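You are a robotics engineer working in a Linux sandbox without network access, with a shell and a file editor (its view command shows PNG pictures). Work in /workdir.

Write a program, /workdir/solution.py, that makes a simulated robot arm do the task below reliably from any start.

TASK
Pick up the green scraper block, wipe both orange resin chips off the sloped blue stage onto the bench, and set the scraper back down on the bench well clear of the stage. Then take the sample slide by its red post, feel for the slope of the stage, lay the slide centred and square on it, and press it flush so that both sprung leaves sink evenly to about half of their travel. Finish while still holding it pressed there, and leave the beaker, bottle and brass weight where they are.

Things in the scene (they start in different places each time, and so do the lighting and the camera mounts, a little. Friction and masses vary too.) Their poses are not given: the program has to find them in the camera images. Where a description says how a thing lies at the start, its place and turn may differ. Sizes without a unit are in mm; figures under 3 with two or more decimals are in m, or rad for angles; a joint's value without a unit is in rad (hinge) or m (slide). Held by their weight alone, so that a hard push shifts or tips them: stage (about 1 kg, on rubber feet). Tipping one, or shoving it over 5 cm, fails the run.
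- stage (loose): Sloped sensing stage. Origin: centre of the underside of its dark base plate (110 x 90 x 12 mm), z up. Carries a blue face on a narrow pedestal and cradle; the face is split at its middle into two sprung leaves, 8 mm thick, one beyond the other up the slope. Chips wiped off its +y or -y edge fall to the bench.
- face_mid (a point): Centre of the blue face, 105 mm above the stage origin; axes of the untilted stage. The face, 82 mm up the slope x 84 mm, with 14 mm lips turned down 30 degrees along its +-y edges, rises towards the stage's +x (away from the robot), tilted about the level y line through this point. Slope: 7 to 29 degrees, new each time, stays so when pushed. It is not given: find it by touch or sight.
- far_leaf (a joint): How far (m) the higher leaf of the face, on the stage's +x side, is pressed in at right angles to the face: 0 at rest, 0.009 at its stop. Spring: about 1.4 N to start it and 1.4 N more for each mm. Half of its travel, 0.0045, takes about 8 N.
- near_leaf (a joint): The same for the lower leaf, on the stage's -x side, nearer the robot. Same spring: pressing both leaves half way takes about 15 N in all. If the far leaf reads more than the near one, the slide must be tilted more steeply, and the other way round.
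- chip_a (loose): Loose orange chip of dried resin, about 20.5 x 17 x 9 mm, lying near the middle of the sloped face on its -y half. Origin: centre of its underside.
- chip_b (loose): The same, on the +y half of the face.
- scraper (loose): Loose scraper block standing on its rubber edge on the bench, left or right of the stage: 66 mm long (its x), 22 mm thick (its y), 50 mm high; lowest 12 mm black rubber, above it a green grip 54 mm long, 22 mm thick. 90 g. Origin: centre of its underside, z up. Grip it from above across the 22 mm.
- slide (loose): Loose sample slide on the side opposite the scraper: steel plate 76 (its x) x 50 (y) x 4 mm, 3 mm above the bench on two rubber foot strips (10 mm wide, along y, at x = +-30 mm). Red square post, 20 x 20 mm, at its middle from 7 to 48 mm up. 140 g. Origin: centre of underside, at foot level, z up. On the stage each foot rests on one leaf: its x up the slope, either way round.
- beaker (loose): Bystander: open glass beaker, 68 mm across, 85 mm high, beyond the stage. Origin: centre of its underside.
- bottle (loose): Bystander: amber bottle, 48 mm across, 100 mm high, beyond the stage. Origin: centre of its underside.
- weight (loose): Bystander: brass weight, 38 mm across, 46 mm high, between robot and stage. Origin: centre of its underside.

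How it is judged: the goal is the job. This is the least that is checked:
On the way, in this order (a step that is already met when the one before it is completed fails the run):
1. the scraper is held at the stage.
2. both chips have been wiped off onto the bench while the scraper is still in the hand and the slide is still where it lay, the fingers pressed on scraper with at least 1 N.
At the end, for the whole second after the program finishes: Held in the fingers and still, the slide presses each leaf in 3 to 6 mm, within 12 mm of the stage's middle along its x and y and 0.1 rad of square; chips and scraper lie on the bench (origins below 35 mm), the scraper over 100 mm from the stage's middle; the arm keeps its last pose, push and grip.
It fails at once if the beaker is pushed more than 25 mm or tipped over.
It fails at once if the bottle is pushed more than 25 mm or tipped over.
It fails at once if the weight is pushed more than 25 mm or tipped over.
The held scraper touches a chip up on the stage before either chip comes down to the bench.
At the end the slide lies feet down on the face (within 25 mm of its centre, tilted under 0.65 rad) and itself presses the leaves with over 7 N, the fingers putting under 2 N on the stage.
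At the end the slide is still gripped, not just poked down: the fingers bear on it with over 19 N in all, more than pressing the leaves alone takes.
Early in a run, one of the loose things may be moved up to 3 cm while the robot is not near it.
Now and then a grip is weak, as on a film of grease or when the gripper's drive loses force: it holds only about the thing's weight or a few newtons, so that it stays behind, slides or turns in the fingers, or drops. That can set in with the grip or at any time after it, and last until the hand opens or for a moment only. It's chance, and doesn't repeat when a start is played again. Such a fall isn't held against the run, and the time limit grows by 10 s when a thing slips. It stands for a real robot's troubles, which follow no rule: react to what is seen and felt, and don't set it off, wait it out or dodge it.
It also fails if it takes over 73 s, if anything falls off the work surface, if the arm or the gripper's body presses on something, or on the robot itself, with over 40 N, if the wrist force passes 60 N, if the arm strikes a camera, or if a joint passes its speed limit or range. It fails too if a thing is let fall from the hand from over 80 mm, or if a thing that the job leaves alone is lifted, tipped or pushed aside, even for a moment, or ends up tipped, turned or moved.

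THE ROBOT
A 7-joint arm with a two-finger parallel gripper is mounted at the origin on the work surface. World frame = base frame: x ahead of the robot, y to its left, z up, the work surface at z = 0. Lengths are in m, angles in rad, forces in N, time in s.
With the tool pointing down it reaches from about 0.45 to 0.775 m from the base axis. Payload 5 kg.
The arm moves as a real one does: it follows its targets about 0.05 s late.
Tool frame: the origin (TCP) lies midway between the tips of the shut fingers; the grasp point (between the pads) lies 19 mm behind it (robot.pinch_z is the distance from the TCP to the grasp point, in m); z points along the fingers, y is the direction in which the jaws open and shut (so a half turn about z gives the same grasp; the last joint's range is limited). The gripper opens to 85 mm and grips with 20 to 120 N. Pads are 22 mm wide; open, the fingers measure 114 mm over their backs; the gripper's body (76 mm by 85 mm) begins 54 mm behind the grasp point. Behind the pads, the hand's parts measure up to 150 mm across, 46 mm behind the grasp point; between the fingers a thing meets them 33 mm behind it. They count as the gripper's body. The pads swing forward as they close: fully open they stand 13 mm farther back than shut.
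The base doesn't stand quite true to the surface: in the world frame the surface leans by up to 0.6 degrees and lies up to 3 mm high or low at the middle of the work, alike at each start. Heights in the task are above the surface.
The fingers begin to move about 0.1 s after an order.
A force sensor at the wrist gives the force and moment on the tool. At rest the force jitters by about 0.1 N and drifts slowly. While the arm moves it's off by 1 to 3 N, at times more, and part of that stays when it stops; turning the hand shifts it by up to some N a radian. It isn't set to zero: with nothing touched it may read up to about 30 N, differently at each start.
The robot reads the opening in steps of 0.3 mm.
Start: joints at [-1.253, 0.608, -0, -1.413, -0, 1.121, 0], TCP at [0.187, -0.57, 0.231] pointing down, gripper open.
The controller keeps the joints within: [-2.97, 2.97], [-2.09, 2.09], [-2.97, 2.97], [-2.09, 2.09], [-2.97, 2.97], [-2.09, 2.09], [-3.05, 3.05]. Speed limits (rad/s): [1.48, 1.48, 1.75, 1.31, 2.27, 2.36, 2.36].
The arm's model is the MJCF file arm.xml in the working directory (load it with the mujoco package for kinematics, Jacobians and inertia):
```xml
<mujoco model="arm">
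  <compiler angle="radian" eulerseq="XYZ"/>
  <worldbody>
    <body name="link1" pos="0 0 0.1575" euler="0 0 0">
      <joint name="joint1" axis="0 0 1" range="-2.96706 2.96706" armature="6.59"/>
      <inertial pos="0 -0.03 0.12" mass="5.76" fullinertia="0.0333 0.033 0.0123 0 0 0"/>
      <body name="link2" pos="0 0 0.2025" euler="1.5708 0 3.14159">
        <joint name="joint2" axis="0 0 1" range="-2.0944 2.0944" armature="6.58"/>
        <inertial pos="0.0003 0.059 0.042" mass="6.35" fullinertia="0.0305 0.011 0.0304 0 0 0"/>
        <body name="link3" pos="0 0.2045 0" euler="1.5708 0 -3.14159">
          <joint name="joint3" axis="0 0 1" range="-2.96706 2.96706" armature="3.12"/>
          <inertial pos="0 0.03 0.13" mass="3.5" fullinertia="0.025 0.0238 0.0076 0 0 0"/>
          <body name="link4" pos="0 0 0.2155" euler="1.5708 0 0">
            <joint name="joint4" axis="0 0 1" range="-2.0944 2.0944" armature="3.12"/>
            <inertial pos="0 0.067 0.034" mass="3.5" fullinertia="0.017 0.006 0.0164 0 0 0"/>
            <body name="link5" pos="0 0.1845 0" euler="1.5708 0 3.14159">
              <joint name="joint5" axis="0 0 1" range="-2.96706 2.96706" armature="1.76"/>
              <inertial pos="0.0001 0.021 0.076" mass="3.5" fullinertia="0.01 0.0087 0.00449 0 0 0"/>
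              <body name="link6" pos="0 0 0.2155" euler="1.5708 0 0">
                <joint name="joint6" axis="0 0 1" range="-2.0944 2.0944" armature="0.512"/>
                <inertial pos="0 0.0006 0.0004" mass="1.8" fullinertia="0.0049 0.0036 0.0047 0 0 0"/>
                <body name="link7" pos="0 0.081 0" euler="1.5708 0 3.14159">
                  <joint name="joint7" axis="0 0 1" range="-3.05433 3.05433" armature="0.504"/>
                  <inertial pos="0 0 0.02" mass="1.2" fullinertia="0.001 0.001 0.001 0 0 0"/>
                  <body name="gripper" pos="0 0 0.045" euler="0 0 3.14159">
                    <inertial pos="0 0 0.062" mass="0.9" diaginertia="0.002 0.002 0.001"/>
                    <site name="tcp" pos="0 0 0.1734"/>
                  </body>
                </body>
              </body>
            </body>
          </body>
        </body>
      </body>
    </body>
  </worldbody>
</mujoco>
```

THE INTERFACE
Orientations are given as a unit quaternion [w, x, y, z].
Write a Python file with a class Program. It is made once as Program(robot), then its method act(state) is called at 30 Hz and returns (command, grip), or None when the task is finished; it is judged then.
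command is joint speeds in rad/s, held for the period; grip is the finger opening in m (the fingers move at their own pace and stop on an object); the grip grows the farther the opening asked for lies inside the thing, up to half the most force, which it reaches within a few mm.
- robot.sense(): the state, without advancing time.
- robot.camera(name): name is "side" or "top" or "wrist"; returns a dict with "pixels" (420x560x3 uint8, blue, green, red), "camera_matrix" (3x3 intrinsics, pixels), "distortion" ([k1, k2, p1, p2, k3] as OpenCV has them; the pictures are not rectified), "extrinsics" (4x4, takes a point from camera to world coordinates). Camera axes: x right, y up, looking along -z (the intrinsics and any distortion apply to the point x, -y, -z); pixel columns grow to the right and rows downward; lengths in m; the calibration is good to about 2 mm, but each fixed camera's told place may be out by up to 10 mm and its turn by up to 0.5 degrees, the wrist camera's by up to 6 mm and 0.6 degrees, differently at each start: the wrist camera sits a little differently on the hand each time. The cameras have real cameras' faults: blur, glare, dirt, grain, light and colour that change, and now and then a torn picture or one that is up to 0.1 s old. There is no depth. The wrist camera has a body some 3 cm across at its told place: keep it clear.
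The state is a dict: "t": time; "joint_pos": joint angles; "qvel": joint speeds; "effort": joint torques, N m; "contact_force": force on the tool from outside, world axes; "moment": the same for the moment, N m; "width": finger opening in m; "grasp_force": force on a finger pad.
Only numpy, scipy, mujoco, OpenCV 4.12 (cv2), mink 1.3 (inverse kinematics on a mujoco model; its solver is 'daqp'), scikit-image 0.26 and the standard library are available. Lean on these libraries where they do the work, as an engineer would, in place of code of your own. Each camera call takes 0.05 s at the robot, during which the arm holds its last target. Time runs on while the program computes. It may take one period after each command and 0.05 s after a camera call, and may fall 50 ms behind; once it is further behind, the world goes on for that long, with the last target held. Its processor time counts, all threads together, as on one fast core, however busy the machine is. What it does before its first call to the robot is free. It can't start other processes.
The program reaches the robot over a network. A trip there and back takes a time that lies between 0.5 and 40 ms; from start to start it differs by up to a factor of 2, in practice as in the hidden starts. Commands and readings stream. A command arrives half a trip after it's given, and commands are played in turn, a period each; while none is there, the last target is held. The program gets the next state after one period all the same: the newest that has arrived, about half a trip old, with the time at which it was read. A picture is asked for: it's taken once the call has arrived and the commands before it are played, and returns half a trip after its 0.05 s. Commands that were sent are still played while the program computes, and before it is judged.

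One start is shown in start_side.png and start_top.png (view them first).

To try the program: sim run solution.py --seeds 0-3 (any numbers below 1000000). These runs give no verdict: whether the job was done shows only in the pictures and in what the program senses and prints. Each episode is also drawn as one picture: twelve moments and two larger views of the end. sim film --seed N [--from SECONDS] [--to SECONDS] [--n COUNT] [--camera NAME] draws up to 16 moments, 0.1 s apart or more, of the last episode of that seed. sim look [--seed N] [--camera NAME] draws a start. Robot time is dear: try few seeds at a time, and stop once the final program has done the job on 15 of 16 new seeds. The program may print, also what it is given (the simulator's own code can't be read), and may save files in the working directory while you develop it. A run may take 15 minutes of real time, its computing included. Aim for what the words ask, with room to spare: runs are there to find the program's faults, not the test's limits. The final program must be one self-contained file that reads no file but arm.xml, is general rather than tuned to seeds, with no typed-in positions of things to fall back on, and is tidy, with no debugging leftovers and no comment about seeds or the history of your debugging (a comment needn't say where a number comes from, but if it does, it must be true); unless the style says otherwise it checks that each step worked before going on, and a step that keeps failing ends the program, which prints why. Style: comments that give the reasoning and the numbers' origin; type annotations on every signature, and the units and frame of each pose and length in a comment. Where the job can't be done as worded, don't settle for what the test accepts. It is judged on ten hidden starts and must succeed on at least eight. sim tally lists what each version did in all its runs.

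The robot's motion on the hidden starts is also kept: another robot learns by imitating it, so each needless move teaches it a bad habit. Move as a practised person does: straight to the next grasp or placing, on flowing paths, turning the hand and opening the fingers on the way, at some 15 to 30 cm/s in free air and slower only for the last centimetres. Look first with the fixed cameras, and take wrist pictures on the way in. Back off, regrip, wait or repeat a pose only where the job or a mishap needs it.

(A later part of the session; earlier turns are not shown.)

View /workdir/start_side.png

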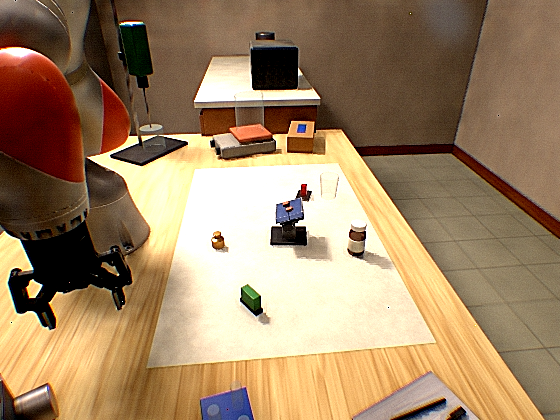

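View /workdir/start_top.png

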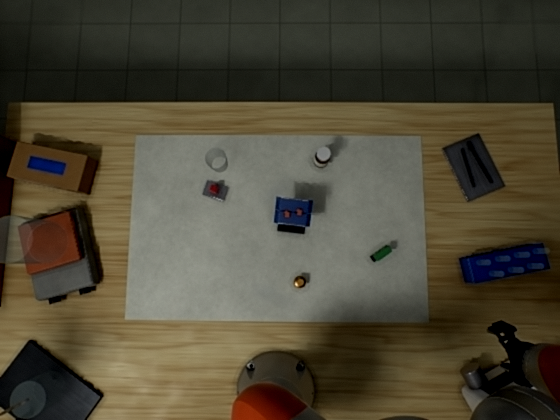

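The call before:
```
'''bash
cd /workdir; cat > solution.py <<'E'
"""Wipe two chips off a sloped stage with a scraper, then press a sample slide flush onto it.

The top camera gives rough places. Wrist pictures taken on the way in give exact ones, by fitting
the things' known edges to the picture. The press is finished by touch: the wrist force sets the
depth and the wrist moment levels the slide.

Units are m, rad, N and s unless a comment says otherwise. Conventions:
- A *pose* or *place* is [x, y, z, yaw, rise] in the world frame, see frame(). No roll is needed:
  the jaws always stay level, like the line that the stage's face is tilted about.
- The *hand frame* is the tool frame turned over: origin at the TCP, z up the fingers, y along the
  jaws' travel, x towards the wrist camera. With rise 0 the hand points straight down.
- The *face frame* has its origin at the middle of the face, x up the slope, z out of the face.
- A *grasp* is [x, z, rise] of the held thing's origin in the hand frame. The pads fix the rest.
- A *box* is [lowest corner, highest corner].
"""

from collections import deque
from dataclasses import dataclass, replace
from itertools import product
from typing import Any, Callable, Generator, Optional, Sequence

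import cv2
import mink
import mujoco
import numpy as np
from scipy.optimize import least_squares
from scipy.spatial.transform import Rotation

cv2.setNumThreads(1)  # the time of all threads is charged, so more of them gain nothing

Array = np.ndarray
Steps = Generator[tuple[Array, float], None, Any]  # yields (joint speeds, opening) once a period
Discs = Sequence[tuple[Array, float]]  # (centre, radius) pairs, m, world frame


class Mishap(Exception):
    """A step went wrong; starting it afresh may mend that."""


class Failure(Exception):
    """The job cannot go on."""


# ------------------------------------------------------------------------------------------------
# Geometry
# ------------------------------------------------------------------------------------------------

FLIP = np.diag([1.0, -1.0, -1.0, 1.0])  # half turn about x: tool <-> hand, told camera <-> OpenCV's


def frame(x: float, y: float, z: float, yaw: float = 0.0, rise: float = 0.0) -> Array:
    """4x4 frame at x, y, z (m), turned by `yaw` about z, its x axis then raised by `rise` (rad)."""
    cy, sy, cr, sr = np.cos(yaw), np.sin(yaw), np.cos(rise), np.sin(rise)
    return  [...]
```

PERIOD = 1 / 30  # s
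JOINT_SPEEDS = 0.85 * np.array([1.48, 1.48, 1.75, 1.31, 2.27, 2.36, 2.36])  # rad/s, under the limits
CRUISE, ACCELERATION = 0.28, 0.8  # m/s and m/s^2 in free air
LOOK_SPEED = 0.05  # m/s through a wrist picture, which holds the arm for a moment and may be stale
POSE_SCALE = np.array([1, 1, 1, 0.16, 0.3])  # m of path per m or rad: turns keep to about 1.7 and 0.9 rad/s
SHOULDER_HEIGHT, UPPER_ARM, FOREARM = 0.36, 0.42, 0.40  # m, from arm.xml
WRIST_BEHIND_TCP = 0.2994  # m to joint 6, from arm.xml
SENSOR_BEHIND_TCP = 0.2184  # m to link 7's origin, which a fingertip push shows the moment to be about
INNER_REACH = 0.47  # m from the base axis; paths bow outwards to keep this

# Balls x, y, z, radius (m, hand frame) round the camera, the knuckles, the gripper's body and the wrist.
HAND_BALLS = np.array([[0.082, -0.013, 0.144, 0.025], [0, 0.038, 0.062, 0.015], [0, -0.038, 0.062, 0.015],
                       [0, 0.05, 0.1, 0.02], [0, -0.05, 0.1, 0.02], [0.022, 0, 0.088, 0.02],
                       [-0.022, 0, 0.088, 0.02], [0, 0, 0.13, 0.045], [0, 0, 0.2, 0.055], [0, 0, 0.29, 0.08]])


def plan_path(points: Array, fillet: float, speed: float, start_speed: float, end_speed: float) -> tuple[Array, Array]:
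    """Times (s) and world poses along a polyline of poses with its corners rounded.

    A corner's curve begins up to `fillet` (m) from it. Speeds are in m/s, measured with POSE_SCALE.
    """
    scaled = points * POSE_SCALE
    scaled = scaled[np.r_[True, np.linalg.norm(np.diff(scaled, axis=0), axis=1) > 1e-5]]
    legs = np.linalg.norm(np.diff(scaled, axis=0), axis=1)
    if not len(legs):
        return np.zeros(1), points[-1:]
    room = legs / 2
    room[[0, -1]] = 0.75 * legs[[0, -1]]
    share = np.minimum(room, fillet) / legs
    u = np.linspace(0, 1, 60)[:, None]
    pieces = [scaled[:1]]
    for i, corner in enumerate(scaled[1:-1]):
        before, after = share[i] * (scaled[i] - corner), share[i + 1] * (scaled[i + 2] - corner)
        pieces.append(corner + (1 - u) ** 2 * before + u ** 2 * after)
    curve = np.vstack([*pieces, scaled[-1:]])
    along = np.r_[0, np.cumsum(np.linalg.norm(np.diff(curve, axis=0), axis=1))]
    marks, gap = np.linspace(0, along[-1], max(40, round(along[-1] / 0.003)), retstep=True)
    curve = np.stack([np.interp(marks, along, column) for column in curve.T], 1)
    # Cap the squared speed in bends and at the ends, then let it change only at ACCELERATION.
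    bend = np.r_[0, np.linalg.norm(np.diff(curve, 2, axis=0), axis=1) / gap ** 2, 0]
    cap = np.minimum(speed ** 2, 1.5 * ACCELERATION / (bend + 1e-6))
    cap[[0, -1]] = min(start_speed, speed) ** 2, end_speed ** 2
    pace = np.sqrt(np.min(cap + 2 * ACCELERATION * np.abs(marks[:, None] - marks), axis=1))
    return np.r_[0, np.cumsum(2 * gap / (pace[1:] + pace[:-1]))], curve / POSE_SCALE


def strain(pose: Array) -> float:
    """How far (about m) a world pose of the hand lies outside the arm's easy range, elbow up."""
    hand = pose_frame(pose)
    wrist = apply(hand, [0, 0, WRIST_BEHIND_TCP]) - [0, 0, SHOULDER_HEIGHT]
    span = np.linalg.norm(wrist)
    cosine = (span ** 2 + FOREARM ** 2 - UPPER_ARM ** 2) / (2 * span * FOREARM)
    dip = np.arccos(min(cosine, 1)) - np.arcsin(wrist[2] / span)
    forearm = frame(0, 0, 0, azimuth(wrist), -np.pi / 2 - dip)[:3, :3]
    turn = forearm.T @ hand[:3, :3] * [-1, 1, -1]  # its z-y-z angles are joints 5, 6 and 7
    joint5, joint6 = np.arctan2(turn[1, 2], turn[0, 2]), np.arccos(np.clip(turn[2, 2], -1, 1))
    joint7 = np.arctan2(turn[2, 1], -turn[2, 0])
    # The elbow's limit is at a span of 0.412 m and its full stretch at 0.82 m. With joint 6 near
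    # zero the wrist is singular, and joints 5 and 7 would whirl.
    angles = [0.33 - joint6, joint6 - 1.95, abs(joint5) - 1.7, abs(joint7) - 2.6]
    return max(0.428 - span, span - 0.80, 0) + 0.1 * np.maximum(angles, 0).sum()


def crowding(pose: Array, obstacles: Array) -> float:
    """How much (m) the hand at a world pose lacks of 25 mm from the bench and from upright
    cylinders, given as rows of x, y, radius, height (m, world frame)."""
    balls = apply(pose_frame(pose), HAND_BALLS[:, :3])[:, None]
    aside = np.linalg.norm(balls[..., :2] - obstacles[:, :2], axis=-1) - obstacles[:, 2]
    above = balls[..., 2] - obstacles[:, 3]
    gaps = np.minimum(np.hypot(np.maximum(aside, 0), np.maximum(above, 0)), balls[..., 2]) - HAND_BALLS[:, 3:]
    return max(0.025 - gaps.min(), 0)


# ------------------------------------------------------------------------------------------------
# The job
# ------------------------------------------------------------------------------------------------

# Heights of the TCP (m, world frame).
CARRY_HEIGHT = 0.17  # a held thing clears the stage by some 20 mm
LOOK_HEIGHT = 0.13  # above everything on the bench, so a wrong rough place does no harm

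# Gripping.
GRIP_HEIGHT = 0.036  # m, grasp point above the thing's origin: the fingertips stay over its foot
JAW_ROOM, SQUEEZE = 0.018, 0.010  # m beyond and inside the thickness; a narrow hand misses bystanders
FIRM_GRIP = 30.0  # N on a pad; a sound grip gives about 60
SLIP_SEEN = np.array([0.002, 0.002, 0.035])  # change of a grasp that is more than the fit's scatter
SLIP_TOO_FAR = np.array([0.008, 0.008, 0.09])  # change of a grasp that calls for a fresh one
MISHAPS_ALLOWED = 4  # per thing

# Wiping (m; face frame).
WIPE_GAPS = (0.0025, 0.0015, 0.0005)  # rubber over the face, pass by pass: dragging it could tip the stage
CHIP_SPREAD = 0.033  # the chips start within this of the middle, along y
WELL_CLEAR = 0.15  # level distance from the stage's middle at which the scraper may stay

# Pressing. The task gives 1.4 N + 1.4 N/mm a leaf, so both at 4.5 mm take 15.4 N.
PRESS_FORCE, LEAF_STIFFNESS = 15.4, 2800.0  # N and N/m, both leaves together
LEVEL_MOMENT = 0.07  # N m; a flush slide passes this much when the load shifts across its 10 mm feet


class Program:
    """The job as one generator, which act() advances by a period at a time."""

    def __init__(self, robot: Any) -> None:
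        self.robot = robot
        model = mujoco.MjModel.from_xml_path("arm.xml")
        self.arm = mink.Configuration(model)
        self.reach_task = mink.FrameTask("tcp", "site", position_cost=1.0, orientation_cost=0.3, lm_damping=1e-2)
        self.elbow_task = mink.PostureTask(model, cost=[0, 0, 0.02, 0, 0, 0, 0])  # keeps the elbow up
        self.elbow_task.set_target(np.zeros(7))
        self.limits = [mink.ConfigurationLimit(model, min_distance_from_limits=0.02)]

        self.state = robot.sense()
        self.wrenches: deque[Array] = deque(maxlen=20)  # latest force (N) and moment (N m), world axes
        self.joints = np.array(self.state["joint_pos"])  # commanded, rad
        hand = self.hand_frame(self.joints)
        self.pose = np.r_[hand[:3, 3], np.arctan2(hand[1, 0], hand[0, 0]), np.arcsin(hand[2, 0])]  # commanded
        self.velocity = np.zeros(5)  # of self.pose, per s
        self.opening = 0.085  # commanded, m

        self.told_mount = np.eye(4)  # wrist camera in the hand frame, as told
        self.mount_error = np.eye(4)  # true wrist camera in the told one's frame
        self.face = np.zeros(5)  # world place of the face
        self.face_fits: list[Array] = []  # close sightings of the face where it now stands
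        self.bystanders = np.zeros((0, 4))
        self.resting: dict[str, tuple[Thing, Array]] = {}  # how and where (world) a thing lies, if known
        self.homes: dict[str, Array] = {}  # world place from which a thing was first taken
        self.wiped = False

        self.held: Optional[Thing] = None
        self.grasp = np.zeros(3)  # as it is now
        self.first_grasp = np.zeros(3)  # as it was planned
        self.grasp_bias = np.zeros(3)  # what the wrist camera makes of a grasp, less the truth
        self.weak_for = 0.0  # s for which the pads have borne too lightly
        self.steps = self.job()

    def act(self, state: dict[str, Any]) -> Optional[tuple[Array, float]]:
        """Joint speeds (rad/s) and finger opening (m) for the next period, or None at the end."""
        self.state = state
        self.wrenches.append(np.r_[state["contact_force"], state["moment"]])
        try:
            return next(self.steps, None)
        except Failure as reason:
            self.say(f"giving up: {reason}")
            return None

    def say(self, message: str) -> None:
        """Print a message with the time."""
        print(f"{self.state['t']:5.1f} s: {message}")

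    # ---- Moving and feeling --------------------------------------------------------------------

    def hand_frame(self, joints: Array) -> Array:
        """4x4 hand frame in the world frame at these joint angles (rad)."""
        self.arm.update(joints)
        return self.arm.get_transform_frame_to_world("tcp", "site").as_matrix() @ FLIP

    def wrench(self, count: int) -> Array:
        """Mean of the last `count` readings: force (N) and moment (N m), world axes, not zeroed."""
        return np.mean(list(self.wrenches)[-count:], axis=0)

    def free_wrench(self) -> Array:
        """The sensor's zero (N, N m; world axes): its readings from before any touch just begun."""
        return np.median(list(self.wrenches)[-16:-4], axis=0)

    def step(self, pose: Array) -> Steps:
        """Go to a nearby world pose in one period; return the share of the way that the joints allow."""
        self.arm.update(self.joints)
        self.reach_task.set_target(mink.SE3.from_matrix(pose_frame(pose) @ FLIP))
        for _ in range(2):
            move = mink.solve_ik(self.arm, [self.reach_task, self.elbow_task], 1.0, "daqp",
                                 damping=1e-6, limits=self.limits)
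            self.arm.integrate_inplace(move, 1.0)
        if np.linalg.norm(self.reach_task.compute_error(self.arm)[:3]) > 0.01:
            self.velocity = np.zeros(5)
            raise Mishap("the way leads out of the arm's reach")
        speeds = (self.arm.q - self.joints) / PERIOD
        share = 1 / max(1.0, np.max(np.abs(speeds) / JOINT_SPEEDS))
        self.joints = self.joints + share * speeds * PERIOD
        self.velocity = share * (pose - self.pose) / PERIOD
        self.pose = self.pose + self.velocity * PERIOD
        yield share * speeds, self.opening
        if self.held:
            self.weak_for = self.weak_for + PERIOD if self.state["grasp_force"] < FIRM_GRIP else 0.0
            if self.state["width"] < self.held.thickness - SQUEEZE / 2:
                name, self.held = self.held.name, None
                raise Mishap(f"the {name} has slipped out of the fingers")
        return share

    def speed(self) -> float:
        """Commanded speed (m/s), measured with POSE_SCALE."""
        return float(np.linalg.norm(self.velocity * POSE_SCALE))

    def brake(self) -> Steps:
        """Come to rest along the present direction."""
        loss = 2 * ACCELERATION * PERIOD
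        while self.speed() > loss:
            yield from self.step(self.pose + self.velocity * PERIOD * (1 - loss / self.speed()))
        self.velocity = np.zeros(5)

    def wait(self, until: Callable[[], bool], seconds: float) -> Steps:
        """Keep still until something holds, for `seconds` at most; return whether it does."""
        for _ in range(round(seconds / PERIOD)):
            yield from self.step(self.pose)
            if until():
                return True
        return False

    def glide(self, poses: Sequence[Array], speed: float = CRUISE, end_speed: float = 0.0,
              fillet: float = 0.11, until: Callable[[], bool] = lambda: False) -> Steps:
        """Flow past world poses to the last one (m/s, m); return whether `until` cut that short."""
        points = np.array([self.pose, *poses])
        points[1:, 3] = [azimuth(pose) + twist(pose) for pose in poses]  # the turn that joint 7 can make
        times, path = plan_path(points, fillet, speed, self.speed(), end_speed)
        clock = 0.0
        while clock < times[-1] - (PERIOD if end_speed else 0):
            share = yield from self.step(np.array([np.interp(clock + PERIOD, times, part) for part in path.T]))
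            clock += share * PERIOD
            if until():
                return True
        return False

    def route(self, goal: Array, height: float) -> list[Array]:
        """World poses that lead up to `height` (m, world), across and down to the pose `goal`."""
        if apart(self.pose, goal) < 0.02 and abs(twist(self.pose) - twist(goal)) < 0.2:
            return [at_height(goal, max(goal[2], (goal[2] + self.pose[2]) / 2)), goal]
        start = at_height(self.pose, height) if self.pose[2] < height - 0.015 else self.pose
        over = at_height(goal, max(height, goal[2]))
        over[3] = azimuth(over) + twist(over)
        leg = np.linspace(start, over, 21)
        radii = np.hypot(leg[:, 0], leg[:, 1])
        if radii.min() > min(radii[0], radii[-1], INNER_REACH) - 0.01:
            return [start, over, goal]
        via = leg[radii.argmin()]
        via[:2] *= INNER_REACH / radii.min()
        return [start, via, over, goal]

    # ---- Looking -------------------------------------------------------------------------------

    def survey(self) -> None:
        """Find everything roughly from above, or from the side where glare hides it from above."""
        views = [View(self.robot.camera(name)) for name in ("top", "side")]
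        taken: list[tuple[Array, float]] = []

        def find(name: str, colour: int, height: float, size: float) -> tuple[View, Array]:
            # Height (world) and size of the coloured part in m; returns its middle in the world frame.
            for view in views:
                grid = level_grid(WORK_CENTRE, WORK_HALF, height, COARSE_CELL)
                spot, strength = colour_peak(view, colour, grid, size, taken)
                if strength > FAINT_TINT:
                    return view, spot
            raise Failure(f"neither fixed camera shows the {name}")

        self.face = rough_face(*find("stage", BLUE, FACE_HEIGHT, 0.03))
        taken.append((self.face, 0.09))
        for thing in (SCRAPER, SLIDE):
            view, spot = find(thing.name, thing.colour, 0.035, 0.008)
            self.resting[thing.name] = thing, guess_place(view, thing, spot, 0.0, 0.0)
            taken.append((spot, 0.06))
        # Both tall bystanders stand beyond the stage, so the bench nearer the arm is left out.
        self.bystanders = find_bystanders(views[0], [*taken, (np.zeros(2), self.face[0])])

    def calibrate_wrist_camera(self) -> None:
        """Find how the wrist camera really sits from where it sees the open fingers, arm at rest."""
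        shifts = product(range(-6, 7, 2), range(-8, 9, 2), (-4, 0, 4))  # mm, camera frame
        guesses = [np.r_[shift, 0, 0, 0] * 1e-3 for shift in shifts]
        for _ in range(3):
            shot = self.robot.camera("wrist")
            view, told = View(shot), shot["extrinsics"]
            self.told_mount = np.linalg.inv(self.hand_frame(self.state["joint_pos"])) @ told
            model = Model(lambda eye: FINGER_EDGES,
                          lambda error: told @ np.linalg.inv(self.told_mount @ small_motion(error)))
            error, support = model.fit(view, model.best_guess(view, guesses), np.zeros(6),
                                       [0.004] * 3 + [0.003] * 3, (6, 4, 3))
            if support > GOOD_FIT:
                self.mount_error = small_motion(error)
                return
        self.say("the fingers do not show clearly; taking the wrist camera's place as told")

    def wrist_view(self) -> View:
        """A wrist picture, with the fingers masked."""
        view = View(self.robot.camera("wrist"), self.mount_error)
        half = self.state["width"] / 2
        tip = np.interp(half, [0.02, 0.0425], [0.0, 0.013])  # the pads swing back as they open
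        boxes = np.array([[[-0.011, half, tip], [0.011, half + 0.008, tip + 0.04]],  # pad (m, hand frame)
                          [[-0.014, half + 0.004, tip + 0.022], [0.014, half + 0.02, tip + 0.05]],  # its carrier
                          [[-0.020, half, tip + 0.045], [0.020, 0.07, 0.08]]])  # the links
        for box, side in product(boxes, (-1, 1)):
            view.hide(apply(self.hand_in(view), corners(box) * [1, side, 1]))
        return view

    def hand_in(self, view: View) -> Array:
        """4x4 hand frame in the world frame at the moment of a wrist picture."""
        return view.pose @ np.linalg.inv(self.told_mount @ self.mount_error @ FLIP)

    def see_grasp(self, view: View) -> tuple[Array, float]:
        """The grasp that a wrist picture shows, and its support."""
        hand = self.hand_in(view)
        model, spread = Model(self.held.edges, lambda grasp: hand @ grasp_frame(grasp)), [0.01, 0.01, 0.2]
        expected = self.grasp + self.grasp_bias
        fits = [model.fit(view, expected, expected, spread)]
        if fits[0][1] < 0.75:
            # It may have slid towards the fingertips, or turned about the grasp point.
            pivot = frame(0, 0, self.robot.pinch_z)
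            guesses = []
            for x, z, turn in product((-0.006, 0, 0.006), np.arange(-0.028, 0.009, 0.004), np.arange(-0.48, 0.5, 0.12)):
                moved = frame(x, 0, z) @ pivot @ frame(0, 0, 0, 0, turn) @ np.linalg.inv(pivot) @ grasp_frame(expected)
                guesses.append(np.array([moved[0, 3], moved[2, 3], expected[2] + turn]))
            start = model.best_guess(view, guesses)
            grasp, support = model.fit(view, start, start, spread)
            fits.append((grasp, support - 0.1))  # a slip has to explain the picture clearly better
        return max(fits, key=lambda fit: fit[1])

    def held_view(self) -> View:
        """A wrist picture with the held thing masked too. Follows any slip of it that shows."""
        view = self.wrist_view()
        seen, support = self.see_grasp(view)
        change = seen - self.grasp_bias - self.grasp
        if support > GOOD_FIT and np.any(np.abs(change) > SLIP_SEEN):
            self.grasp = self.grasp + change
            self.say(f"the {self.held.name} has moved {1e3 * np.hypot(*change[:2]):.0f} mm "
                     f"and turned {change[2]:.2f} rad in the fingers")
        for box in (self.held.handle, self.held.foot):
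            view.hide(apply(self.hand_in(view) @ grasp_frame(self.grasp), corners(box)))
        return view

    def measure_face(self) -> View:
        """Refine self.face from a wrist picture, which is returned."""
        for attempt in range(3):
            view = self.held_view()
            face, support = locate_face(view, self.face)
            moved = bool(self.face_fits) and np.linalg.norm(face[:3] - self.face[:3]) > 0.003
            # A stale picture mimics a move. The arm rests during a second one, so that is believed.
            if support > GOOD_FIT and (attempt or not moved):
                if moved:  # a push leaves the slope as it is
                    self.face_fits = [np.r_[face[:4], earlier[4]] for earlier in self.face_fits]
                self.face_fits.append(face)
                self.face = np.mean(self.face_fits, axis=0)
                return view
        raise Mishap("the stage's face cannot be made out")

    def search(self, thing: Thing) -> Steps:
        """Find a thing that got away: standing on the bench or the face, or fallen on its side."""
        if self.state["width"] < thing.thickness + JAW_ROOM / 2:
            self.opening = thing.thickness + JAW_ROOM
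        spot = self.pose
        for camera in ("wrist", "side", "top"):
            if camera != "wrist":
                grid = level_grid(WORK_CENTRE, WORK_HALF, 0.02, COARSE_CELL)
                spot, _ = colour_peak(View(self.robot.camera(camera)), thing.colour, grid, 0.008)
            height = CARRY_HEIGHT + (0.04 if apart(spot, self.face) < WELL_CLEAR else 0)
            yield from self.glide(self.route(np.r_[spot[:2], height, self.pose[3], 0], height))
            yield from self.wait(lambda: False, 0.15)  # for the lagging arm and a stale picture
            view = self.wrist_view()
            on_stage, support = locate_thing(view, thing, self.face, 0.06)
            fits = [(thing, on_stage, support * (apart(on_stage, self.face) < LIP_Y))]
            for shape, z, rise in ((thing, 0, 0), (thing.crosswise(), thing.lying_height, thing.lying_rise)):
                fits.append((shape, *locate_thing(view, shape, np.r_[spot[:2], z, 0, rise], 0.22)))
            shape, place, support = max(fits, key=lambda fit: fit[2])
            if support > GOOD_FIT:
                self.resting[thing.name] = shape, place
                return
        raise Failure(f"the {thing.name} is not to be found lying in a way that the hand can take it")

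    # ---- Taking and leaving --------------------------------------------------------------------

    def awkwardness(self, hand: Array) -> float:
        """Cost of bringing the hand to a world pose at the bench; a turn of 1 rad costs 1."""
        obstacles = np.vstack([self.bystanders, [*self.face[:2], STAGE_RADIUS, STAGE_TOP]])
        trouble = strain(hand) + strain(at_height(hand, CARRY_HEIGHT)) + crowding(hand, obstacles)
        return 200 * trouble + abs(twist(hand) - twist(self.pose))

    def choose_grasp(self, thing: Thing, place: Array) -> tuple[Array, Array]:
        """The grasp, and the world pose of the hand, with which to take a thing from a world place.

        The arm cannot lean the hand square to a steep face near its base. So the hand takes the
        thing at a slant, which leaves it that much less to lean at the stage. A fallen thing is
        taken at a slant of half its fall, to be stood up with the hand leaning the other way.
        """
        face = self.face if self.face_fits else np.r_[self.face[:4], SLOPE_MOST]
        options = []
        for sign in (1, -1):
            turned = np.r_[place[:3], place[3] + (sign < 0) * np.pi, sign * place[4]]
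            if thing.toppled:
                # The TCP goes 28 mm up the handle and 4 mm to its upper side, to miss the bench.
                slants, point, behind = turned[4] / 2 + np.radians([-10, 0, 10]), [0.004 * np.sign(turned[4]), 0, 0.028], 0.0
            else:
                slants, point, behind = np.radians(np.arange(0, 23, 2)), [0, 0, GRIP_HEIGHT], self.robot.pinch_z
            for slant in slants:
                origin = apply(frame(0, 0, behind, 0, slant), np.negative(point))
                grasp = np.array([origin[0], origin[2], slant])
                hand = hand_for(turned, grasp)
                cost = self.awkwardness(hand) + abs(slant)
                if not thing.toppled:
                    cost += 100 * max(strain(hand_for(on_face(face, 0, y, 0), grasp)) for y in (-LIP_Y, LIP_Y))
                    cost += abs(twist(hand) - twist(face))
                options.append((cost, grasp, hand))
        return min(options, key=lambda option: option[0])[1:]

    def pick_up(self, name: str) -> Steps:
        """Go to a resting thing, measure it on the way down and close the fingers on it."""
        thing, place = self.resting.pop(name)
        grasp, hand = self.choose_grasp(thing, place)
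        look = at_height(hand, LOOK_HEIGHT + place[2] * 0.8)
        look[4] = np.clip(look[4], -0.4, 0.1)  # leaning further, the fingers would hide the thing
        self.opening = thing.thickness + JAW_ROOM
        yield from self.glide(self.route(look, CARRY_HEIGHT), end_speed=LOOK_SPEED)
        for _ in range(3):
            # The reach covers the top camera's error of some 20 mm and a shove of 30 mm.
            found, support = locate_thing(self.wrist_view(), thing, place, 0.09)
            if support > GOOD_FIT:
                break
        else:
            raise Mishap(f"the {name} is not where it was seen")
        self.homes.setdefault(name, found)
        grasp, hand = self.choose_grasp(thing, found)
        zero = self.free_wrench()
        if (yield from self.glide([at_height(hand, hand[2] + 0.07), hand], speed=0.2, fillet=0.035,
                                  until=lambda: self.wrench(1)[2] - zero[2] > 12)):
            self.velocity = np.zeros(5)
            raise Mishap(f"the hand met something on its way down to the {name}")
        yield from self.grip(thing, grasp)

    def grip(self, thing: Thing, grasp: Array) -> Steps:
        """Close the fingers firmly on a thing that stands between them with the planned grasp."""
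        for _ in range(3):
            self.opening = thing.thickness - SQUEEZE
            firm = yield from self.wait(lambda: self.state["grasp_force"] > FIRM_GRIP, 0.7)
            fits = abs(self.state["width"] - thing.thickness) < 0.004
            if firm and fits:
                break
            yield from self.let_go(thing)
            if not fits:
                raise Mishap(f"the fingers did not close on the {thing.name}")
            self.say(f"the grip on the {thing.name} is weak; closing again")
        else:
            raise Failure(f"the fingers get no firm hold of the {thing.name}")
        self.held, self.weak_for = thing, 0.0
        self.grasp, self.first_grasp, self.grasp_bias = grasp, grasp, np.zeros(3)
        # The thing still stands, so its height and rise are known: what the camera makes of them
        # is the camera's bias. Only its offset along the pads is news.
        seen, support = self.see_grasp(self.wrist_view())
        if support > GOOD_FIT and np.all(np.abs(seen - grasp) < SLIP_TOO_FAR):
            self.grasp = np.r_[seen[0], grasp[1:]]
            self.grasp_bias = seen - self.grasp

    def let_go(self, thing: Thing) -> Steps:
        """Open the fingers and see that they are free of the thing."""
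        self.held, self.opening = None, thing.thickness + JAW_ROOM
        if not (yield from self.wait(lambda: self.state["width"] > thing.thickness + JAW_ROOM / 2, 1.5)):
            raise Failure("the fingers do not open")

    def grip_is_weak(self) -> bool:
        """Whether the pads have lost their force for longer than a jolt takes."""
        return self.weak_for > 0.2

    def put_down(self) -> Steps:
        """Stand the held thing on the spot it came from, which is known to be free."""
        thing, home = self.held, self.homes[self.held.name].copy()
        if thing.name == SCRAPER.name and not self.grip_is_weak():
            stretch = max(1.0, (WELL_CLEAR + 0.01) / apart(home, self.face))
            home[:2] = self.face[:2] + stretch * (home[:2] - self.face[:2])
        yaws = [home[3], *(self.pose[3] + np.arange(12) * np.pi / 6)]
        place = min((np.r_[home[:2], 0, yaw, 0] for yaw in yaws),
                    key=lambda option: self.awkwardness(hand_for(option, self.grasp)))
        # The bench is unyielding, so look for a slip first, and meet the bench at a creep.
        above = hand_for(at_height(place, 0.035), self.grasp)
        if self.pose[2] > above[2] or apart(self.pose, above) > 0.02:
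            yield from self.glide(self.route(above, CARRY_HEIGHT), end_speed=LOOK_SPEED)
        self.held_view()
        yield from self.glide([hand_for(at_height(place, 0.005), self.grasp)], speed=0.15, end_speed=0.01)
        touched = yield from self.glide([hand_for(at_height(place, -0.005), self.grasp)], speed=0.01,
                                        until=lambda: self.wrench(1)[2] - self.free_wrench()[2] > 4)
        if touched:  # take back what the lagging arm has yet to travel
            yield from self.step(at_height(self.pose, self.hand_frame(self.state["joint_pos"])[2, 3]))
        yield from self.let_go(thing)
        if not touched:
            raise Mishap(f"the {thing.name} was not felt to meet the bench")
        if thing.toppled:
            thing, place[3] = thing.crosswise(), place[3] + np.pi / 2
        self.resting[thing.name] = thing, place

    # ---- At the stage --------------------------------------------------------------------------

    def over_face(self, x: float, y: float, z: float) -> Array:
        """World pose of the hand with the held thing square to the face, at x, y, z (m, face frame)."""
        return hand_for(on_face(self.face, x, y, z), self.grasp)

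    def side_of(self, place: Array) -> float:
        """+1 if a world place lies on the face's +y side, else -1."""
        return 1.0 if apply(np.linalg.inv(pose_frame(self.face)), place[:3])[1] > 0 else -1.0

    def bring_to_stage(self, y: float) -> Steps:
        """Carry the held thing to `y` (m, face frame), from where the camera sees the face past it."""
        look, home = self.over_face(0, y, 0.055), self.homes[self.held.name]

        def better_go_back() -> bool:
            # The slide can be gripped afresh on the stage too, if that is nearer.
            return self.grip_is_weak() and (self.held.name == SCRAPER.name or apart(self.pose, home) < apart(self.pose, look))

        if (yield from self.glide(self.route(look, look[2]), end_speed=LOOK_SPEED, until=better_go_back)):
            raise Mishap(f"the grip on the {self.held.name} has gone weak")

    def has_slipped_far(self) -> bool:
        """Whether the held thing has moved in the fingers enough to call for a fresh grip."""
        return bool(np.any(np.abs(self.grasp - self.first_grasp) > SLIP_TOO_FAR))

    def wipe(self) -> Steps:
        """Sweep the chips off sideways, and see that the face is bare."""
        # Sweeping towards the scraper's spot leads on into putting it back, unless the chips,
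        # which come to rest about 0.12 m from the stage's middle, could land on that spot.
        home = self.homes[SCRAPER.name]
        side = self.side_of(home)
        if apart(home, on_face(self.face, 0, side * 0.12, 0)) < 0.09:
            side = -side
        yield from self.bring_to_stage(-side * LIP_Y)
        chips = chips_on_face(self.measure_face(), self.face)
        for gap in WIPE_GAPS:
            if self.has_slipped_far():
                raise Mishap("the scraper no longer sits well in the fingers")
            yield from self.sweep(side, chips, gap)
            yield from self.glide([self.over_face(0, side * 0.075, gap), self.over_face(0, side * 0.09, 0.05)],
                                  speed=0.2, end_speed=LOOK_SPEED)
            for _ in range(3):
                view = self.held_view()
                face, support = locate_face(view, self.face)
                if support > GOOD_FIT:
                    break
            else:
                raise Mishap("the stage's face cannot be made out after the wipe")
            chips = chips_on_face(view, face)
            if not len(chips):
                self.wiped = True
                self.say("the face is bare")
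                return
            self.say("a chip is still on the face")
        raise Failure("a chip will not come off the face")

    def sweep(self, side: float, chips: Array, gap: float) -> Steps:
        """One stroke towards the face's `side`, `gap` (m) above it, past the points `chips` (face frame)."""
        x = np.clip((chips[:, 0].min() + chips[:, 0].max()) / 2, -0.02, 0.02) if len(chips) else 0.0
        start = -side * (np.max(-side * chips[:, 1], initial=CHIP_SPREAD) + SCRAPER.thickness / 2 + 0.008)
        normal, zero = pose_frame(self.face)[:3, 2], self.free_wrench()
        path = [self.over_face(x, start, 0.04), self.over_face(x, start, gap), self.over_face(x, side * LIP_Y, gap)]
        # A force beyond the moving sensor's error means that the rubber rubs: go on a little higher.
        for lift in (0.002, 0.004, 0.006):
            if not (yield from self.glide(path, speed=0.1, end_speed=0.1, fillet=0.008,
                                          until=lambda: (self.wrench(3) - zero)[:3] @ normal > 5)):
                return
            self.velocity = np.zeros(5)
            self.say("the scraper rubs on the face; lifting it a little")
            yield from self.glide([self.pose + np.r_[0.003 * normal, 0, 0]], speed=0.05)
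            yield from self.wait(lambda: False, 0.15)  # for the force to fall
            path = [self.over_face(x, side * LIP_Y, gap + lift)]
        raise Mishap("the scraper keeps catching on the face")

    def mount_slide(self) -> Steps:
        """Lay the held slide on the face and press it; if it slips, grip it afresh as it lies there."""
        if apart(self.pose, self.face) > LIP_Y:
            yield from self.bring_to_stage(self.side_of(self.pose) * 0.085)
            self.measure_face()
        for _ in range(MISHAPS_ALLOWED):
            if strain(self.over_face(0, 0, 0)) > 0.015 and self.has_slipped_far():
                raise Mishap("the slide has turned too far in the fingers to be laid on the face")
            lead_in = [self.over_face(0, 0, 0.04)] if apart(self.pose, self.face) > LIP_Y else []
            yield from self.glide([*lead_in, self.over_face(0, 0, 0.009)], speed=0.2, end_speed=0.015)
            if (yield from self.press(0.009)):
                return
            self.say("the slide does not hold in the fingers; gripping it afresh on the face")
            yield from self.let_go(SLIDE)
            self.grasp = self.first_grasp
            yield from self.glide([self.over_face(0, 0, 0)], speed=0.05)
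            yield from self.grip(SLIDE, self.first_grasp)
            yield from self.glide([self.pose + np.r_[0.009 * pose_frame(self.face)[:3, 2], 0, 0]], speed=0.03)
        raise Failure("the slide keeps slipping under the press")

    def press(self, gap: float) -> Steps:
        """From `gap` (m) above the face, feel for it and press evenly; return whether the grip held.

        The force along the face's normal drives the depth. The moment about the middle of the
        slide's feet is the difference between the leaves' forces, and drives the tilt.
        """
        axes = pose_frame(self.face)[:3, :3]
        zero, touching, tilt, calm = self.free_wrench(), False, 0.0, 0.0
        for tick in range(round(6 / PERIOD)):
            hand = self.hand_frame(self.state["joint_pos"])
            lever = (hand @ grasp_frame(self.grasp))[:3, 3] - apply(hand, [0, 0, SENSOR_BEHIND_TCP])
            felt = self.wrench(2 + round(calm / PERIOD)) - zero
            force = felt[:3] @ axes[:, 2]
            moment = (felt[3:] - np.cross(lever, felt[:3])) @ axes[:, 1]  # positive when too steep
            if not touching:
                touching = tick > 5 and force > 3.0
                zero = zero if touching else self.free_wrench()  # taken at the press's own slow pace
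            # Travel that the springs do not account for is the post sliding through the fingers.
            if gap < -0.004 - max(force, 0) / LEAF_STIFFNESS or (gap < 0 and (self.grip_is_weak() or self.has_slipped_far())):
                return False
            even = abs(force - PRESS_FORCE) < 0.6 and abs(moment) < 1.4 * LEVEL_MOMENT and not self.weak_for
            calm = calm + PERIOD if even else 0.0
            if calm > 0.3:
                self.say(f"the slide is pressed with {force:.1f} N and {moment:.2f} N m at a slope of "
                         f"{np.degrees(self.face[4] + tilt):.1f} degrees")
                return True
            # Both loops close in 0.3 to 0.4 s, which the arm's and the network's lag of 0.1 s allow.
            gap -= np.clip((PRESS_FORCE - force) / LEAF_STIFFNESS / 0.3, -0.015, 0.015) * PERIOD
            if touching:
                excess = moment - np.clip(moment, -LEVEL_MOMENT, LEVEL_MOMENT)
                tilt -= np.clip(excess / (LEAF_STIFFNESS * 0.030 ** 2) / 0.4, -0.15, 0.15) * PERIOD  # feet at 30 mm
            yield from self.step(hand_for(on_face(self.face, 0, 0, gap) + [0, 0, 0, 0, tilt], self.grasp))
        return False

    # ---- The whole -----------------------------------------------------------------------------

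    def scraper_is_done(self) -> bool:
        """Whether the face is bare and the scraper lies on the bench, well clear of the stage."""
        lying = self.resting.get(SCRAPER.name)
        return self.wiped and lying is not None and apart(lying[1], self.face) >= WELL_CLEAR

    def work_with(self, thing: Thing) -> Steps:
        """Do a thing's part of the job, taking it up again from wherever a mishap leaves matters."""
        for _ in range(MISHAPS_ALLOWED + 1):
            try:
                yield from self.brake()
                if self.held:
                    yield from self.put_down()
                if thing.name not in self.resting:
                    yield from self.search(thing)
                if thing is SCRAPER and self.scraper_is_done():
                    return
                yield from self.pick_up(thing.name)
                if self.held.toppled:
                    self.say(f"standing the fallen {thing.name} up")
                    continue
                if thing is SLIDE:
                    yield from self.mount_slide()
                    return
                if not self.wiped:
                    yield from self.wipe()
                yield from self.put_down()
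                if self.scraper_is_done():
                    return
            except Mishap as mishap:
                self.say(str(mishap))
        raise Failure(f"too many mishaps with the {thing.name}")

    def job(self) -> Steps:
        """Look, wipe, press."""
        self.survey()
        self.calibrate_wrist_camera()
        yield from self.work_with(SCRAPER)
        yield from self.work_with(SLIDE)
E
cat > src/dev.py <<'E'

import pickle as _pk, os as _os, time as _tm, sys as _sys
np.set_printoptions(precision=1,suppress=True,linewidth=200)
_Base=Program;_P=[];_fit=Model.fit
def _vd(view): return dict(image=view.image.astype('f2'),pose=view.pose,matrix=view.matrix,distortion=view.distortion,hidden=view.hidden.copy())
def _logfit(m,view,*a,**k):
    v,sup=_fit(m,view,*a,**k);s=_P[0];u=m.probe(view,v,1)[1]
    s.note(_sys._getframe(1).f_code.co_name,v,sup,(u,u,0*u[:,0]),view);return v,sup
Model.fit=_logfit
class Program(_Base):
    def __init__(s,robot):
        s.L=dict(notes=[],st=[],txt=[]);_P.append(s); super().__init__(robot); s.id=f"{_os.getpid()}"; print('log',s.id)
    def note(s,tag,v,sup=None,dbg=None,view=None):
        s.L['txt'].append(f"{s.state['t']:.2f} {tag} {np.asarray(v)*1e3} {'' if sup is None else round(sup,2)}")
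        s.L['notes'].append((s.state['t'],tag,np.array(v),dbg,None if view is None else _vd(view),s.grasp.copy(),sup))
    def say(s,m): super().say(m); s.L['txt'].append(f"{s.state['t']:.2f} ** {m}")
    def press(s,gap):
        s.note('press',s.face);return (yield from super().press(gap))
    def grip(s,t,g):
        s.note('grip',np.r_[g,s.pose]);return (yield from super().grip(t,g))
    def sweep(s,side,chips,gap):
        s.note('sweep',np.r_[side/1e3,len(chips)/1e3,chips.min(0,initial=1),chips.max(0,initial=-1)]);return (yield from super().sweep(side,chips,gap))
    def survey(s):
        super().survey();s.note('survey',np.r_[s.face[[0,1,3]],s.resting['scraper'][1][[0,1,3]],s.resting['slide'][1][[0,1,3]],s.bystanders[:,:2].ravel()])
    def act(s,st):
        try: r=super().act(st)
        except Exception:
            import traceback; print(traceback.format_exc()); r=None
        s.L['st'].append((st,s.pose.copy(),s.opening,s.grasp.copy(),s.face.copy(),s.held and s.held.name))
        if r is None:
            s.note('end',s.pose,view=s.wrist_view());_pk.dump(s.L,open(f'logs/{s.id}.pkl','wb'));open(f'logs/{s.id}.txt','w').write('\n'.join(s.L['txt'])+'\n')
        return r
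E
sed -i 's/for s,p,o,g,f in/for s,p,o,g,f,*_ in/' tr.py; sed -i 's/view,g in L/view,g,*_ in L/' vw.py
cat > go.sh <<'E'
#!/bin/bash
cd /workdir; cat solution.py src/dev.py $2 > dev.py; sim run dev.py --seeds $1 | tee out.txt | grep -v 'printed:\|drawn' | sed 's/peaks (.*): //'
python leaf.py $(grep -o 'log [0-9]*' out.txt | sed 's/log \(.*\)/logs\/\1.pkl/'); grep drawn out.txt | head -1
E
chmod +x go.sh; rm logs/*; ./go.sh 2-5; cat logs/*.txt
```

```text
seed 2: ran (22.43 s, 0.14 s of it while the program computed)
  {'wrist_N': 13.19, 'joint_speed': 0.83}
    log 17995
      8.2 s: the scraper has moved 3 mm and turned 0.03 rad in the fingers
     10.3 s: the face is bare
     19.0 s: the slide has moved 4 mm and turned -0.02 rad in the fingers
     21.1 s: the slide is pressed with 15.1 N and 0.06 N m at a slope of 19.1 degrees
seed 3: ran (22.12 s, 0.18 s of it while the program computed)
  {'wrist_N': 14.24, 'joint_speed': 0.69}
    log 17996
      8.1 s: the face is bare
     20.8 s: the slide is pressed with 15.1 N and -0.00 N m at a slope of 8.9 degrees
seed 4: ran (19.65 s, 0.18 s of it while the program computed)
  {'wrist_N': 14.27, 'joint_speed': 0.59}
    log 17998
      5.3 s: the scraper has moved 2 mm and turned 0.04 rad in the fingers
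      7.4 s: the face is bare
      8.8 s: the scraper has moved 2 mm and turned -0.05 rad in the fingers
     18.3 s: the slide is pressed with 15.0 N and 0.02 N m at a slope of 19.6 degrees
seed 5: ran (22.0 s)
  {'wrist_N': 14.25, 'joint_speed': 0.45}
    log 17997
      7.5 s: the scraper has moved 1 mm and turned 0.04 rad in the fingers
     10.1 s: the face is bare
     18.4 s: the slide has moved 4 mm and turned -0.02 rad in the fingers
     20.6 s: the slide is pressed with 15.0 N and 0.02 N m at a slope of 7.2 degrees
4 run
logs/17995.pkl far,near mm [3.64 4.15]
logs/17996.pkl far,near mm [4.24 4.38]
logs/17998.pkl far,near mm [5.44 5.54]
logs/17997.pkl far,near mm [4.42 4.98]
seed 2 drawn, picture: /workdir/pics/film_29_2.png
0.00 survey [ 559.4   62.8 -288.1  596.   312.  2210.   512.  -332.     0.   748.  -124.   720.   144.   572.   256. ] 
0.00 calibrate_wrist_camera [-0.7  4.7  0.2  0.3  1.1  2.9] 0.97
4.56 locate_thing [ 590.8  312.2    0.1 2280.9   -0. ] 1.0
5.38 grip [  13.5  -14.7  384.   595.3  306.9   18.8 2280.9 -384. ] 
5.64 see_grasp [ 12.2 -16.3 374.3] 0.95
8.22 see_grasp [ 13.8 -14.2 401.3] 1.0
8.22 ** the scraper has moved 3 mm and turned 0.03 rad in the fingers
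8.22 locate_face [ 547.4   58.2  104.4 -293.2  345.5] 0.84
8.22 sweep [  1.  612.  -20.  -29.5  12.   32.5] 
10.34 see_grasp [ 14.4 -13.8 417.2] 1.0
10.34 locate_face [ 547.8   59.1  106.8 -291.1  364.4] 0.82
10.34 ** the face is bare
11.80 see_grasp [ 13.7 -14.8 400.1] 1.0
15.85 locate_thing [ 509.5 -307.     0.1   29.5   -0.1] 0.93
16.70 grip [   1.3  -17.3   34.9  508.9 -307.    17.4   29.5  -35. ] 
16.97 see_grasp [ -0.1 -18.6  19.4] 0.71
16.97 see_grasp [ -0.1 -18.6  19.4] 0.71
18.96 see_grasp [  1.8 -14.7  -5.6] 0.82
18.96 ** the slide has moved 4 mm and turned -0.02 rad in the fingers
18.96 locate_face [ 548.    58.3  104.4 -289.1  355.9] 0.96
19.71 press [ 547.7   58.3  104.4 -291.1  350.7] 
21.07 ** the slide is pressed with 15.1 N and 0.06 N m at a slope of 19.1 degrees
21.07 end [ 542.2   59.9  115.8 -291.1  323.2] 
0.00 survey [ 493.    31.7   52.6  544.  -372.  2600.   576.   312.  2080.   664.   200.   740.  -180.   664.  -248. ] 
0.00 calibrate_wrist_camera [-0.1  1.  -4.   0.3 -1.  -3.1] 0.99
2.14 locate_thing [ 544.2 -362.5    0.1 2308.2   -0.1] 0.99
3.03 grip [  11.1  -15.5  314.2  540.3 -358.2   18.3 -833.4 -314.1] 
3.30 see_grasp [ 11.3 -15.  312.1] 1.0
5.75 see_grasp [ 12.1 -14.1 342. ] 0.98
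5.75 locate_face [488.5  35.4 105.   56.9 158.2] 0.9
5.75 sweep [ -1.  663.  -14.  -29.5  13.   21.5] 
8.10 see_grasp [ 11.7 -14.4 329.1] 1.0
8.10 locate_face [489.5  35.3 106.1  48.4 163.7] 0.94
8.10 ** the face is bare
9.79 see_grasp [ 10.8 -15.3 304.4] 1.0
14.54 locate_thing [ 573.3  315.5    0.1 2246.7   -0. ] 0.92
15.40 grip [   0.   -17.3    0.   573.3  315.5   17.4 2246.7   -0. ] 
15.67 see_grasp [  0.1 -15.2 -67.2] 0.72
15.67 see_grasp [  1.1 -12.4 -96.3] 0.7
18.05 see_grasp [  0.8 -15.1 -37.8] 1.0
18.05 locate_face [488.5  35.  104.5  56.1 167.2] 0.94
18.81 press [488.5  35.2 104.8  56.5 162.7] 
20.77 ** the slide is pressed with 15.1 N and -0.00 N m at a slope of 8.9 degrees
20.77 end [486.5  35.1 117.5  56.5 155.2] 
0.00 survey [ 626.4  -31.2 -124.4  444.   328.   390.   532.  -292.   260.   700.  -160.   672.   152.   832.  -324. ] 
0.00 calibrate_wrist_camera [-1.2 -3.9 -0.1 -0.4  0.6  1.8] 0.99
4.12 locate_thing [458.8 314.3  -0.  304.6   0.1] 0.99
4.97 grip [   5.   -16.9  139.6  456.4  313.5   17.5  304.6 -139.5] 
5.24 see_grasp [  4.2 -17.2 108.7] 0.98
7.53 see_grasp [  5.1 -16.5 148.8] 0.98
7.53 ** the scraper has moved 1 mm and turned 0.04 rad in the fingers
7.53 locate_face [ 635.9  -33.4  104.8 -158.4  136.5] 0.85
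7.53 sweep [  1.  530.  -17.  -26.5   7.   36.5] 
10.08 see_grasp [  5.1 -16.7 149. ] 0.98
10.08 locate_face [ 635.6  -32.3  106.5 -155.   150.1] 0.98
10.08 ** the face is bare
11.81 see_grasp [  4.5 -16.9 120.1] 1.0
15.76 locate_thing [ 534.2 -293.7   -0.   279.8   -0.1] 0.89
16.57 grip [   0.   -17.3    0.   534.2 -293.7   17.3  279.8   -0.1] 
16.84 see_grasp [ -0.6 -17.6 -21.6] 0.81
18.37 see_grasp [  1.  -13.7 -46.5] 0.85
18.37 ** the slide has moved 4 mm and turned -0.02 rad in the fingers
18.37 locate_face [ 635.9  -33.1  105.2 -155.   141.4] 0.89
19.12 press [ 635.9  -33.3  105.  -156.7  138.9] 
20.65 ** the slide is pressed with 15.0 N and 0.02 N m at a slope of 7.2 degrees
20.65 end [ 633.2  -32.8  116.4 -156.7  150. ] 
0.00 survey [ 537.8  -73.7 -305.9  476.  -364.  1430.   536.   252.  2340.   712.  -124.   724.   140.   824.   272. ] 
0.00 calibrate_wrist_camera [ 0.  -1.7  2.6 -0.1 -0.9 -4.2] 0.99
1.94 locate_thing [ 481.5 -362.6    0.  1680.8   -0.1] 1.0
2.83 grip [    7.5   -16.5   209.4   481.   -358.8    17.7 -1460.8  -209.4] 
3.09 see_grasp [  7.2 -16.5 187.7] 0.94
5.28 see_grasp [  8.1 -15.4 225.3] 0.98
5.28 ** the scraper has moved 2 mm and turned 0.04 rad in the fingers
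5.28 locate_face [ 541.6  -78.   105.3 -293.8  339.1] 0.86
5.28 sweep [ -1.  534.  -15.  -24.5  15.   27.5] 
7.37 see_grasp [  8.1 -15.4 224.4] 1.0
7.37 locate_face [ 541.3  -77.7  104.8 -293.6  351.1] 0.96
7.37 ** the face is bare
8.78 see_grasp [  6.8 -16.7 177.9] 1.0
8.78 ** the scraper has moved 2 mm and turned -0.05 rad in the fingers
12.91 locate_thing [ 541.4  252.9    0.1 2377.2    0. ] 0.85
13.72 grip [   1.3  -17.3   34.9  540.9  253.4   17.4 -764.4  -34.9] 
13.99 see_grasp [  2.1 -14.1 -24.3] 0.63
13.99 see_grasp [  1.6 -15.8  -5.3] 0.61
15.84 see_grasp [  1.6 -16.1  10.5] 0.89
15.84 locate_face [ 541.7  -77.6  106.1 -293.3  353.2] 0.95
16.60 press [ 541.6  -77.8  105.7 -293.5  346.2] 
18.30 ** the slide is pressed with 15.0 N and 0.02 N m at a slope of 19.6 degrees
18.30 end [ 536.5  -76.3  116.2 -293.5  307.4]
```

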